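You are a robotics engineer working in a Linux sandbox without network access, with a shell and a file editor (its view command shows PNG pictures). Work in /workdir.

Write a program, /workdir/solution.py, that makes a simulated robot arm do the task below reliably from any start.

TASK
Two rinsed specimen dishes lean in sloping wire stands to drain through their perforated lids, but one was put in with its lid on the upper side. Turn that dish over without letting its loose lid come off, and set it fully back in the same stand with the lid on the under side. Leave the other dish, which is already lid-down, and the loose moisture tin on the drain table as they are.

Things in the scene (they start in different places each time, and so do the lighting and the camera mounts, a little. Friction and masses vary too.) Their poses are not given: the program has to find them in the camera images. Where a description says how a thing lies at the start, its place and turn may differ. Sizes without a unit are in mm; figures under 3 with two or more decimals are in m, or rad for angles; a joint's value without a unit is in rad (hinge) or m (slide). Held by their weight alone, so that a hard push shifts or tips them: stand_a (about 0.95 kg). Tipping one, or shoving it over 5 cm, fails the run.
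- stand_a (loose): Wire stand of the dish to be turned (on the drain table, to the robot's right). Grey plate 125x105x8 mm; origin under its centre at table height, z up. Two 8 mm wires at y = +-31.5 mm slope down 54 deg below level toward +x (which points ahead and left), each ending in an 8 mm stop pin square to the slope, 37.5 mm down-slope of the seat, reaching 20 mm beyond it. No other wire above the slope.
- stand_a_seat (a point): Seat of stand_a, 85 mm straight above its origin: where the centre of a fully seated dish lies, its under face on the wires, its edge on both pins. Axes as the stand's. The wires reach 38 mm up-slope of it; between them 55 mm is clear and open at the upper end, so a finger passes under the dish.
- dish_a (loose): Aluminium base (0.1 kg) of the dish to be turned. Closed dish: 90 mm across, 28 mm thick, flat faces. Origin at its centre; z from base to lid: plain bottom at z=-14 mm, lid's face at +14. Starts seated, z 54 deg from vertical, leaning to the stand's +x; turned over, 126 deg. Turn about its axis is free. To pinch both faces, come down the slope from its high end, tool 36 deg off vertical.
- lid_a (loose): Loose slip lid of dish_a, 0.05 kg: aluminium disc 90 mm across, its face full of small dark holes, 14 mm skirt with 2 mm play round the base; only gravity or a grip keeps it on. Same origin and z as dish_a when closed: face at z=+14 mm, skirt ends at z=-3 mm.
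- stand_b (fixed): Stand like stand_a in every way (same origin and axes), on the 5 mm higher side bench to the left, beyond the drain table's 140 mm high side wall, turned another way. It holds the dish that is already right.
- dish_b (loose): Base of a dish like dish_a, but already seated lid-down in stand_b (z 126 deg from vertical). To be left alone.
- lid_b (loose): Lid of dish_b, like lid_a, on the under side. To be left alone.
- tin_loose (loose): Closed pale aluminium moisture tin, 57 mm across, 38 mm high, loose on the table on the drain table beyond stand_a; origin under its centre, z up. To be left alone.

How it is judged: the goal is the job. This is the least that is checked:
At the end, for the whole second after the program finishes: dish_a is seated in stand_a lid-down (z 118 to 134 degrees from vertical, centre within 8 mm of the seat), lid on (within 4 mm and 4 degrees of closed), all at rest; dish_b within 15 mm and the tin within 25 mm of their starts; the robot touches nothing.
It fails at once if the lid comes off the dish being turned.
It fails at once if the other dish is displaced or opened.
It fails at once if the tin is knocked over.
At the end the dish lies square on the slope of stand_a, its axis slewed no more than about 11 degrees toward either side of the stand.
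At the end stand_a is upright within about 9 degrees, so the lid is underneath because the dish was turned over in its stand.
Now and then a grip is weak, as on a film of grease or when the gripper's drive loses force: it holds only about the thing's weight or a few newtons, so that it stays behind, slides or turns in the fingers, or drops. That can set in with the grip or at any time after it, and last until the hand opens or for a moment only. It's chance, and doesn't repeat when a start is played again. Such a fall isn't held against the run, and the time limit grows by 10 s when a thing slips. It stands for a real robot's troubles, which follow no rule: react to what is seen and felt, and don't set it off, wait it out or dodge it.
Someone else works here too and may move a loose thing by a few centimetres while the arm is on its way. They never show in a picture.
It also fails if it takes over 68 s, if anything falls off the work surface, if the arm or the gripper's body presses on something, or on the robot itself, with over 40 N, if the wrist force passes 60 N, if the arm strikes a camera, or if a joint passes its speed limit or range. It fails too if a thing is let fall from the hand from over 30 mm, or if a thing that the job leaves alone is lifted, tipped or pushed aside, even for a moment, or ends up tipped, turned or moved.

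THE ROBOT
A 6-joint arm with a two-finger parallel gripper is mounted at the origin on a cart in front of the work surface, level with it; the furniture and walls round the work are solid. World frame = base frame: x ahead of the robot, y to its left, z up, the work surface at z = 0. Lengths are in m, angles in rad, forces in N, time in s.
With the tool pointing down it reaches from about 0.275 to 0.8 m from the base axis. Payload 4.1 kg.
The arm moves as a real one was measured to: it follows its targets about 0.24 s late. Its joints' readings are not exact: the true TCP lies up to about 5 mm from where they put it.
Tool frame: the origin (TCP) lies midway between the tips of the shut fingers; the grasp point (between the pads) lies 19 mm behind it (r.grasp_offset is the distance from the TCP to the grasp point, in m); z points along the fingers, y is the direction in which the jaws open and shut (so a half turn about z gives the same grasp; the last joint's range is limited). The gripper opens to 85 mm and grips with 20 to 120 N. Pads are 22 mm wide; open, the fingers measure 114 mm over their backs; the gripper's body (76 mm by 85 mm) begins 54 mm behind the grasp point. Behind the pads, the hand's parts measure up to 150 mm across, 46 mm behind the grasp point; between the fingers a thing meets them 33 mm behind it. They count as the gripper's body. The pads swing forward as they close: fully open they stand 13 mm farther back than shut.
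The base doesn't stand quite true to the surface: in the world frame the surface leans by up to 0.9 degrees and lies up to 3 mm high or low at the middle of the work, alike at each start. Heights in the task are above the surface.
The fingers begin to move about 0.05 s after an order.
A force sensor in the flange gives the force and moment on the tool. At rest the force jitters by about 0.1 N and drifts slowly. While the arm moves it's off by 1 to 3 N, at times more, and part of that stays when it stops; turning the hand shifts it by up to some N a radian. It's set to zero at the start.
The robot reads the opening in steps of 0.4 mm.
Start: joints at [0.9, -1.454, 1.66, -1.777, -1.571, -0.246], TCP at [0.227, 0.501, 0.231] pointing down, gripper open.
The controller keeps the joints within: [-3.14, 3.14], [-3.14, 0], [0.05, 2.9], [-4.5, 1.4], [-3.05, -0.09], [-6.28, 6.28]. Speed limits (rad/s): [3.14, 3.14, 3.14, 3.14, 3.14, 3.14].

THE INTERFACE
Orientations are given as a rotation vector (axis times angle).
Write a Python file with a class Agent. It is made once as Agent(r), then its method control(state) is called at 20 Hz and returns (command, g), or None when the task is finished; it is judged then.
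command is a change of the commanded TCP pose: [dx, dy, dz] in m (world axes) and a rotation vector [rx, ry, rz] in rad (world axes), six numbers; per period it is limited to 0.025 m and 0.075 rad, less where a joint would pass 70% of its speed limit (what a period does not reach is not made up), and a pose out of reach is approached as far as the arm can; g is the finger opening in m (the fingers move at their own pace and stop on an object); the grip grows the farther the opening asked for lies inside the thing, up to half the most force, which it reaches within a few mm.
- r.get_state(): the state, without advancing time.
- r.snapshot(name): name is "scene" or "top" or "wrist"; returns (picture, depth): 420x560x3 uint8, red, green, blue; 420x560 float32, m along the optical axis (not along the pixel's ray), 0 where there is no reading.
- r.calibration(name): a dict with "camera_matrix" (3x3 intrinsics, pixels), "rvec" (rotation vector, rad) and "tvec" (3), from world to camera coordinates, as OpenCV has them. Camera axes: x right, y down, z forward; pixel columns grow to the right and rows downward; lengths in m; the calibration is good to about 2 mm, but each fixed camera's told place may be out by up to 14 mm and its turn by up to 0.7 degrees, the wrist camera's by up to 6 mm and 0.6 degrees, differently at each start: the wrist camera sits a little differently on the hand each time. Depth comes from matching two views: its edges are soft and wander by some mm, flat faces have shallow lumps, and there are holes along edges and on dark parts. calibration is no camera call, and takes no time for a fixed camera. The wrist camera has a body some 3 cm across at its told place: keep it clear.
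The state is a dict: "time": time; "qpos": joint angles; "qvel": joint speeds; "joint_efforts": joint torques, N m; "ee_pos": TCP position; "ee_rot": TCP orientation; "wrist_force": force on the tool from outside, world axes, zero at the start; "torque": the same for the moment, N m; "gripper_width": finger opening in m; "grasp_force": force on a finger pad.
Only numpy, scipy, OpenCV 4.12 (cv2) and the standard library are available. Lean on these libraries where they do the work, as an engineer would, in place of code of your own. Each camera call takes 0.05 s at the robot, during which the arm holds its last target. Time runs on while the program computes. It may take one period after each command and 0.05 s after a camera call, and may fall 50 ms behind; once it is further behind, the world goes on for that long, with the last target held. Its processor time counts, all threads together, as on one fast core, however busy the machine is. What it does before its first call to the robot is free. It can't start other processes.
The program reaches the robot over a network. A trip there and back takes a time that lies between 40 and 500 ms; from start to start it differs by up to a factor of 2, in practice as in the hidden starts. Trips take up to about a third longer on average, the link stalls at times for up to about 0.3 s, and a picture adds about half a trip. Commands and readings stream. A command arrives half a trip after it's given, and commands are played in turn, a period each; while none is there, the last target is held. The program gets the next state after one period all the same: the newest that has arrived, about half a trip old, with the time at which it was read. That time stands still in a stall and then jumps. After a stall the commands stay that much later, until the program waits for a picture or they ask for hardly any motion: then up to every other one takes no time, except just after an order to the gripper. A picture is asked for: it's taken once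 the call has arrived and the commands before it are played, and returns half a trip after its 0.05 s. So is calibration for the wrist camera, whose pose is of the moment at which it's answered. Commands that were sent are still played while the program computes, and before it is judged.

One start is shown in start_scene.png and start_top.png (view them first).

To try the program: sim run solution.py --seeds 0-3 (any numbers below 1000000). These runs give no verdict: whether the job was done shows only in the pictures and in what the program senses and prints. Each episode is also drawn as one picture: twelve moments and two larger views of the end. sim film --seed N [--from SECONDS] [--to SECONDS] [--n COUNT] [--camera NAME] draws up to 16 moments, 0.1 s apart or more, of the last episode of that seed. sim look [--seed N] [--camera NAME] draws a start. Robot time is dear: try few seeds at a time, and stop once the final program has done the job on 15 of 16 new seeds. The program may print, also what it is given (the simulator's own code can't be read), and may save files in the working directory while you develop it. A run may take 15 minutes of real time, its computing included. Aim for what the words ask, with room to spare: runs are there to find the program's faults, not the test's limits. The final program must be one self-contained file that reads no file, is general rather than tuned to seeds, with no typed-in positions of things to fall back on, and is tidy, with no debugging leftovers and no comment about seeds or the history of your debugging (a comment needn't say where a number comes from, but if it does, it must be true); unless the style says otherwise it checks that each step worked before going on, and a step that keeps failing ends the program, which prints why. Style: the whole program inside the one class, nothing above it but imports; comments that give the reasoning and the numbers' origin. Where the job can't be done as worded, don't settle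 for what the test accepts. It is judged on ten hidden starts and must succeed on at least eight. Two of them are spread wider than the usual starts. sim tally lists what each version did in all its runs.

View /workdir/start_scene.png

View /workdir/start_top.png

```bash
cd /workdir; ls -la; sim --help; sim run --help; sim look --help; sim film --help; nproc; python -V
```

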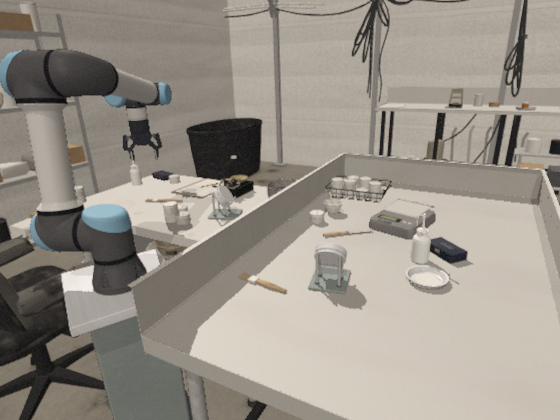

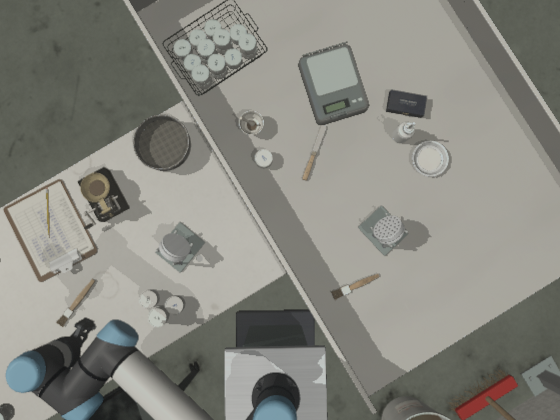

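```text
total 608
drwxr-xr-x  3 agent agent   4096 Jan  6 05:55 .
drwxr-xr-x 23 root  root    4096 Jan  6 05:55 ..
drwxr-xr-x  2 agent agent   4096 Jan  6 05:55 pics
-rw-r--r--  1 agent agent 345279 Jan  1  1970 start_scene.png
-rw-r--r--  1 agent agent 259878 Jan  1  1970 start_top.png
usage: sim [-h] {run,look,film,tally} ...

positional arguments:
  {run,look,film,tally}

options:
  -h, --help            show this help message and exit
usage: sim run [-h] [--seeds SEEDS] [--film] program

positional arguments:
  program

options:
  -h, --help     show this help message and exit
  --seeds SEEDS
  --film
usage: sim look [-h] [--seed SEED] [--camera CAMERA]

options:
  -h, --help       show this help message and exit
  --seed SEED
  --camera CAMERA
usage: sim film [-h] [--seed SEED] [--from START] [--to STOP] [--n N]
                [--camera CAMERA]

options:
  -h, --help       show this help message and exit
  --seed SEED
  --from START
  --to STOP
  --n N
  --camera CAMERA
4
Python 3.13.15
```

```bash
cd /workdir; mkdir -p dev; cat > dev/grab.py <<'E'
import numpy as np, pickle, time, os
class Agent:
    def __init__(s,r):
        s.r=r; d={}
        print([a for a in dir(r) if not a.startswith('_')], r.grasp_offset)
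        d['state']=r.get_state(); print(d['state'])
        for n in ('scene','top','wrist'):
            d[n]=r.snapshot(n); d[n+'_cal']=r.calibration(n); print(n,d[n+'_cal'], r.get_state()['time'])
        k=0
        while os.path.exists(f'/workdir/dev/g{k}.pkl'): k+=1
        pickle.dump(d,open(f'/workdir/dev/g{k}.pkl','wb'))
    def control(s,st): return None
E
sim run dev/grab.py --seeds 0-2; ls dev pics; sim tally; sim look --seed 1 --camera wrist; python -c "import matplotlib"
```

```text
seed 0: ran (1.73 s)
  peaks (forces smoothed over 0.04 s; joint_speed as a share of its limit): {'wrist_N': 0.02, 'joint_speed': 0.0}
  printed:
    ['IKError', 'calibration', 'get_state', 'grasp_offset', 'snapshot'] 0.0187
    {'time': 0.0, 'qpos': array([ 0.899892, -1.4535  ,  1.660008, -1.777296, -1.5708  , -0.246108]), 'qvel': array([ 0.001702  , -0.00117705, -0.00381363, -0.00079488, -0.00368541,
            0.00014352]), 'joint_efforts': array([-4.99871881e-01, -2.75845164e+01, -2.27315539e+01, -2.53518728e+00,
           -2.66461209e-02,  2.78602771e-03]), 'ee_pos': array([0.22665932, 0.50110157, 0.23130186]), 'ee_rot': array([ 2.63980694e+00,  1.70322783e+00, -1.05343336e-05]), 'wrist_force': array([0., 0., 0.]), 'torque': array([-8.39300448e-05, -1.18092254e-03,  7.14352328e-04]), 'grasp_force': 0.0, 'gripper_width': 0.085426}
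    scene {'camera_matrix': array([[377.38766755,   0.        , 284.22201539],
           [  0.        , 377.38766755, 212.13234564],
           [  0.        ,   0.        ,   1.        ]]), 'rvec': array([ 1.88956684, -0.58394172,  0.32114151]), 'tvec': array([-0.48887468,  0.20631765,  1.13354555])} 0.1
    top {'camera_matrix': array([[477.87379014,   0.        , 275.27269551],
           [  0.        , 477.87379014, 210.77699939],
           [  0.        ,   0.        ,   1.        ]]), 'rvec': array([ 2.19847359, -2.2051859 ,  0.03832945]), 'tvec': array([-0.0019069 ,  0.58948241,  1.51554072])} 0.2333
    wrist {'camera_matrix': array([[342.22609418,   0.        , 277.84113381],
           [  0.        , 342.22609418, 207.95478281],
           [  0.        ,   0.        ,   1.        ]]), 'rvec': array([-2.81205568,  0.60668071,  0.08167661]), 'tvec': array([0.00548402, 0.49679885, 0.52478954])} 0.4083
seed 1: ran (1.97 s)
  peaks (forces smoothed over 0.04 s; joint_speed as a share of its limit): {'wrist_N': 0.02, 'joint_speed': 0.0}
  printed:
    ['IKError', 'calibration', 'get_state', 'grasp_offset', 'snapshot'] 0.0187
    {'time': 0.0, 'qpos': array([ 0.899904, -1.4535  ,  1.659996, -1.777308, -1.5708  , -0.246096]), 'qvel': array([-0.0006619 ,  0.00048933, -0.00330945,  0.00048555,  0.00289257,
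            0.00312622]), 'joint_efforts': array([-4.98328675e-01, -2.75938481e+01, -2.27280318e+01, -2.53413045e+00,
           -1.87822878e-02,  6.56645975e-03]), 'ee_pos': array([0.22665798, 0.50111018, 0.23130886]), 'ee_rot': array([-2.63981081e+00, -1.70323033e+00, -2.51683556e-05]), 'wrist_force': array([0., 0., 0.]), 'torque': array([0.01368756, 0.00912452, 0.00515762]), 'grasp_force': 0.0, 'gripper_width': 0.085426}
    scene {'camera_matrix': array([[377.38766755,   0.        , 284.22201539],
           [  0.        , 377.38766755, 212.13234564],
           [  0.        ,   0.        ,   1.        ]]), 'rvec': array([ 1.90039229, -0.5590975 ,  0.34841319]), 'tvec': array([-0.50869264,  0.19602891,  1.10239355])} 0.15
    top {'camera_matrix': array([[477.87379014,   0.        , 275.27269551],
           [  0.        , 477.87379014, 210.77699939],
           [  0.        ,   0.        ,   1.        ]]), 'rvec': array([ 2.19122745, -2.23342366,  0.01394952]), 'tvec': array([-7.87820582e-05,  5.46366314e-01,  1.51735956e+00])} 0.3417
    wrist {'camera_matrix': array([[342.22609418,   0.        , 277.84113381],
           [  0.        , 342.22609418, 207.95478281],
           [  0.        ,   0.        ,   1.        ]]), 'rvec': array([-2.81205587,  0.60668008,  0.08167658]), 'tvec': array([0.00548647, 0.49679986, 0.52478674])} 0.625
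seed 2: ran (1.81 s)
  peaks (forces smoothed over 0.04 s; joint_speed as a share of its limit): {'wrist_N': 0.02, 'joint_speed': 0.0}
  printed:
    ['IKError', 'calibration', 'get_state', 'grasp_offset', 'snapshot'] 0.0187
    {'time': 0.0, 'qpos': array([ 0.899904, -1.4535  ,  1.660008, -1.777296, -1.5708  , -0.246096]), 'qvel': array([-0.00108818, -0.00164494,  0.00178344,  0.00186118,  0.00123621,
           -0.00237004]), 'joint_efforts': array([-4.99846316e-01, -2.76001211e+01, -2.27318320e+01, -2.53532915e+00,
           -2.60003947e-02, -5.18666304e-03]), 'ee_pos': array([0.2266533 , 0.50110429, 0.23130186]), 'ee_rot': array([ 2.63980694e+00,  1.70322783e+00, -1.05342176e-05]), 'wrist_force': array([0., 0., 0.]), 'torque': array([-0.00021012,  0.0019885 ,  0.00149952]), 'grasp_force': 0.0, 'gripper_width': 0.085426}
    scene {'camera_matrix': array([[377.38766755,   0.        , 284.22201539],
           [  0.        , 377.38766755, 212.13234564],
           [  0.        ,   0.        ,   1.        ]]), 'rvec': array([ 1.90658715, -0.55258569,  0.34884101]), 'tvec': array([-0.49169079,  0.1835279 ,  1.13127716])} 0.1167
    top {'camera_matrix': array([[477.87379014,   0.        , 275.27269551],
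           [  0.        , 477.87379014, 210.77699939],
           [  0.        ,   0.        ,   1.        ]]), 'rvec': array([ 2.1634311 , -2.23151395,  0.03369344]), 'tvec': array([0.00393996, 0.57758757, 1.54218975])} 0.2583
    wrist {'camera_matrix': array([[342.22609418,   0.        , 277.84113381],
           [  0.        , 342.22609418, 207.95478281],
           [  0.        ,   0.        ,   1.        ]]), 'rvec': array([-2.81205565,  0.60668024,  0.08167673]), 'tvec': array([0.00549838, 0.49680474, 0.52478027])} 0.475
3 run
dev:
g0.pkl
g1.pkl
g2.pkl
grab.py

pics:
version 1, dev/grab.py: 3 runs, on seeds 0-2; peak wrist force 0 N, highest fall 0 mm, largest shift of a thing to be left alone 0 mm
The program as it stands hasn't run.
picture: /workdir/pics/look_1.png
Traceback (most recent call last):
  File "<string>", line 1, in <module>
    import matplotlib
ModuleNotFoundError: No module named 'matplotlib'
```

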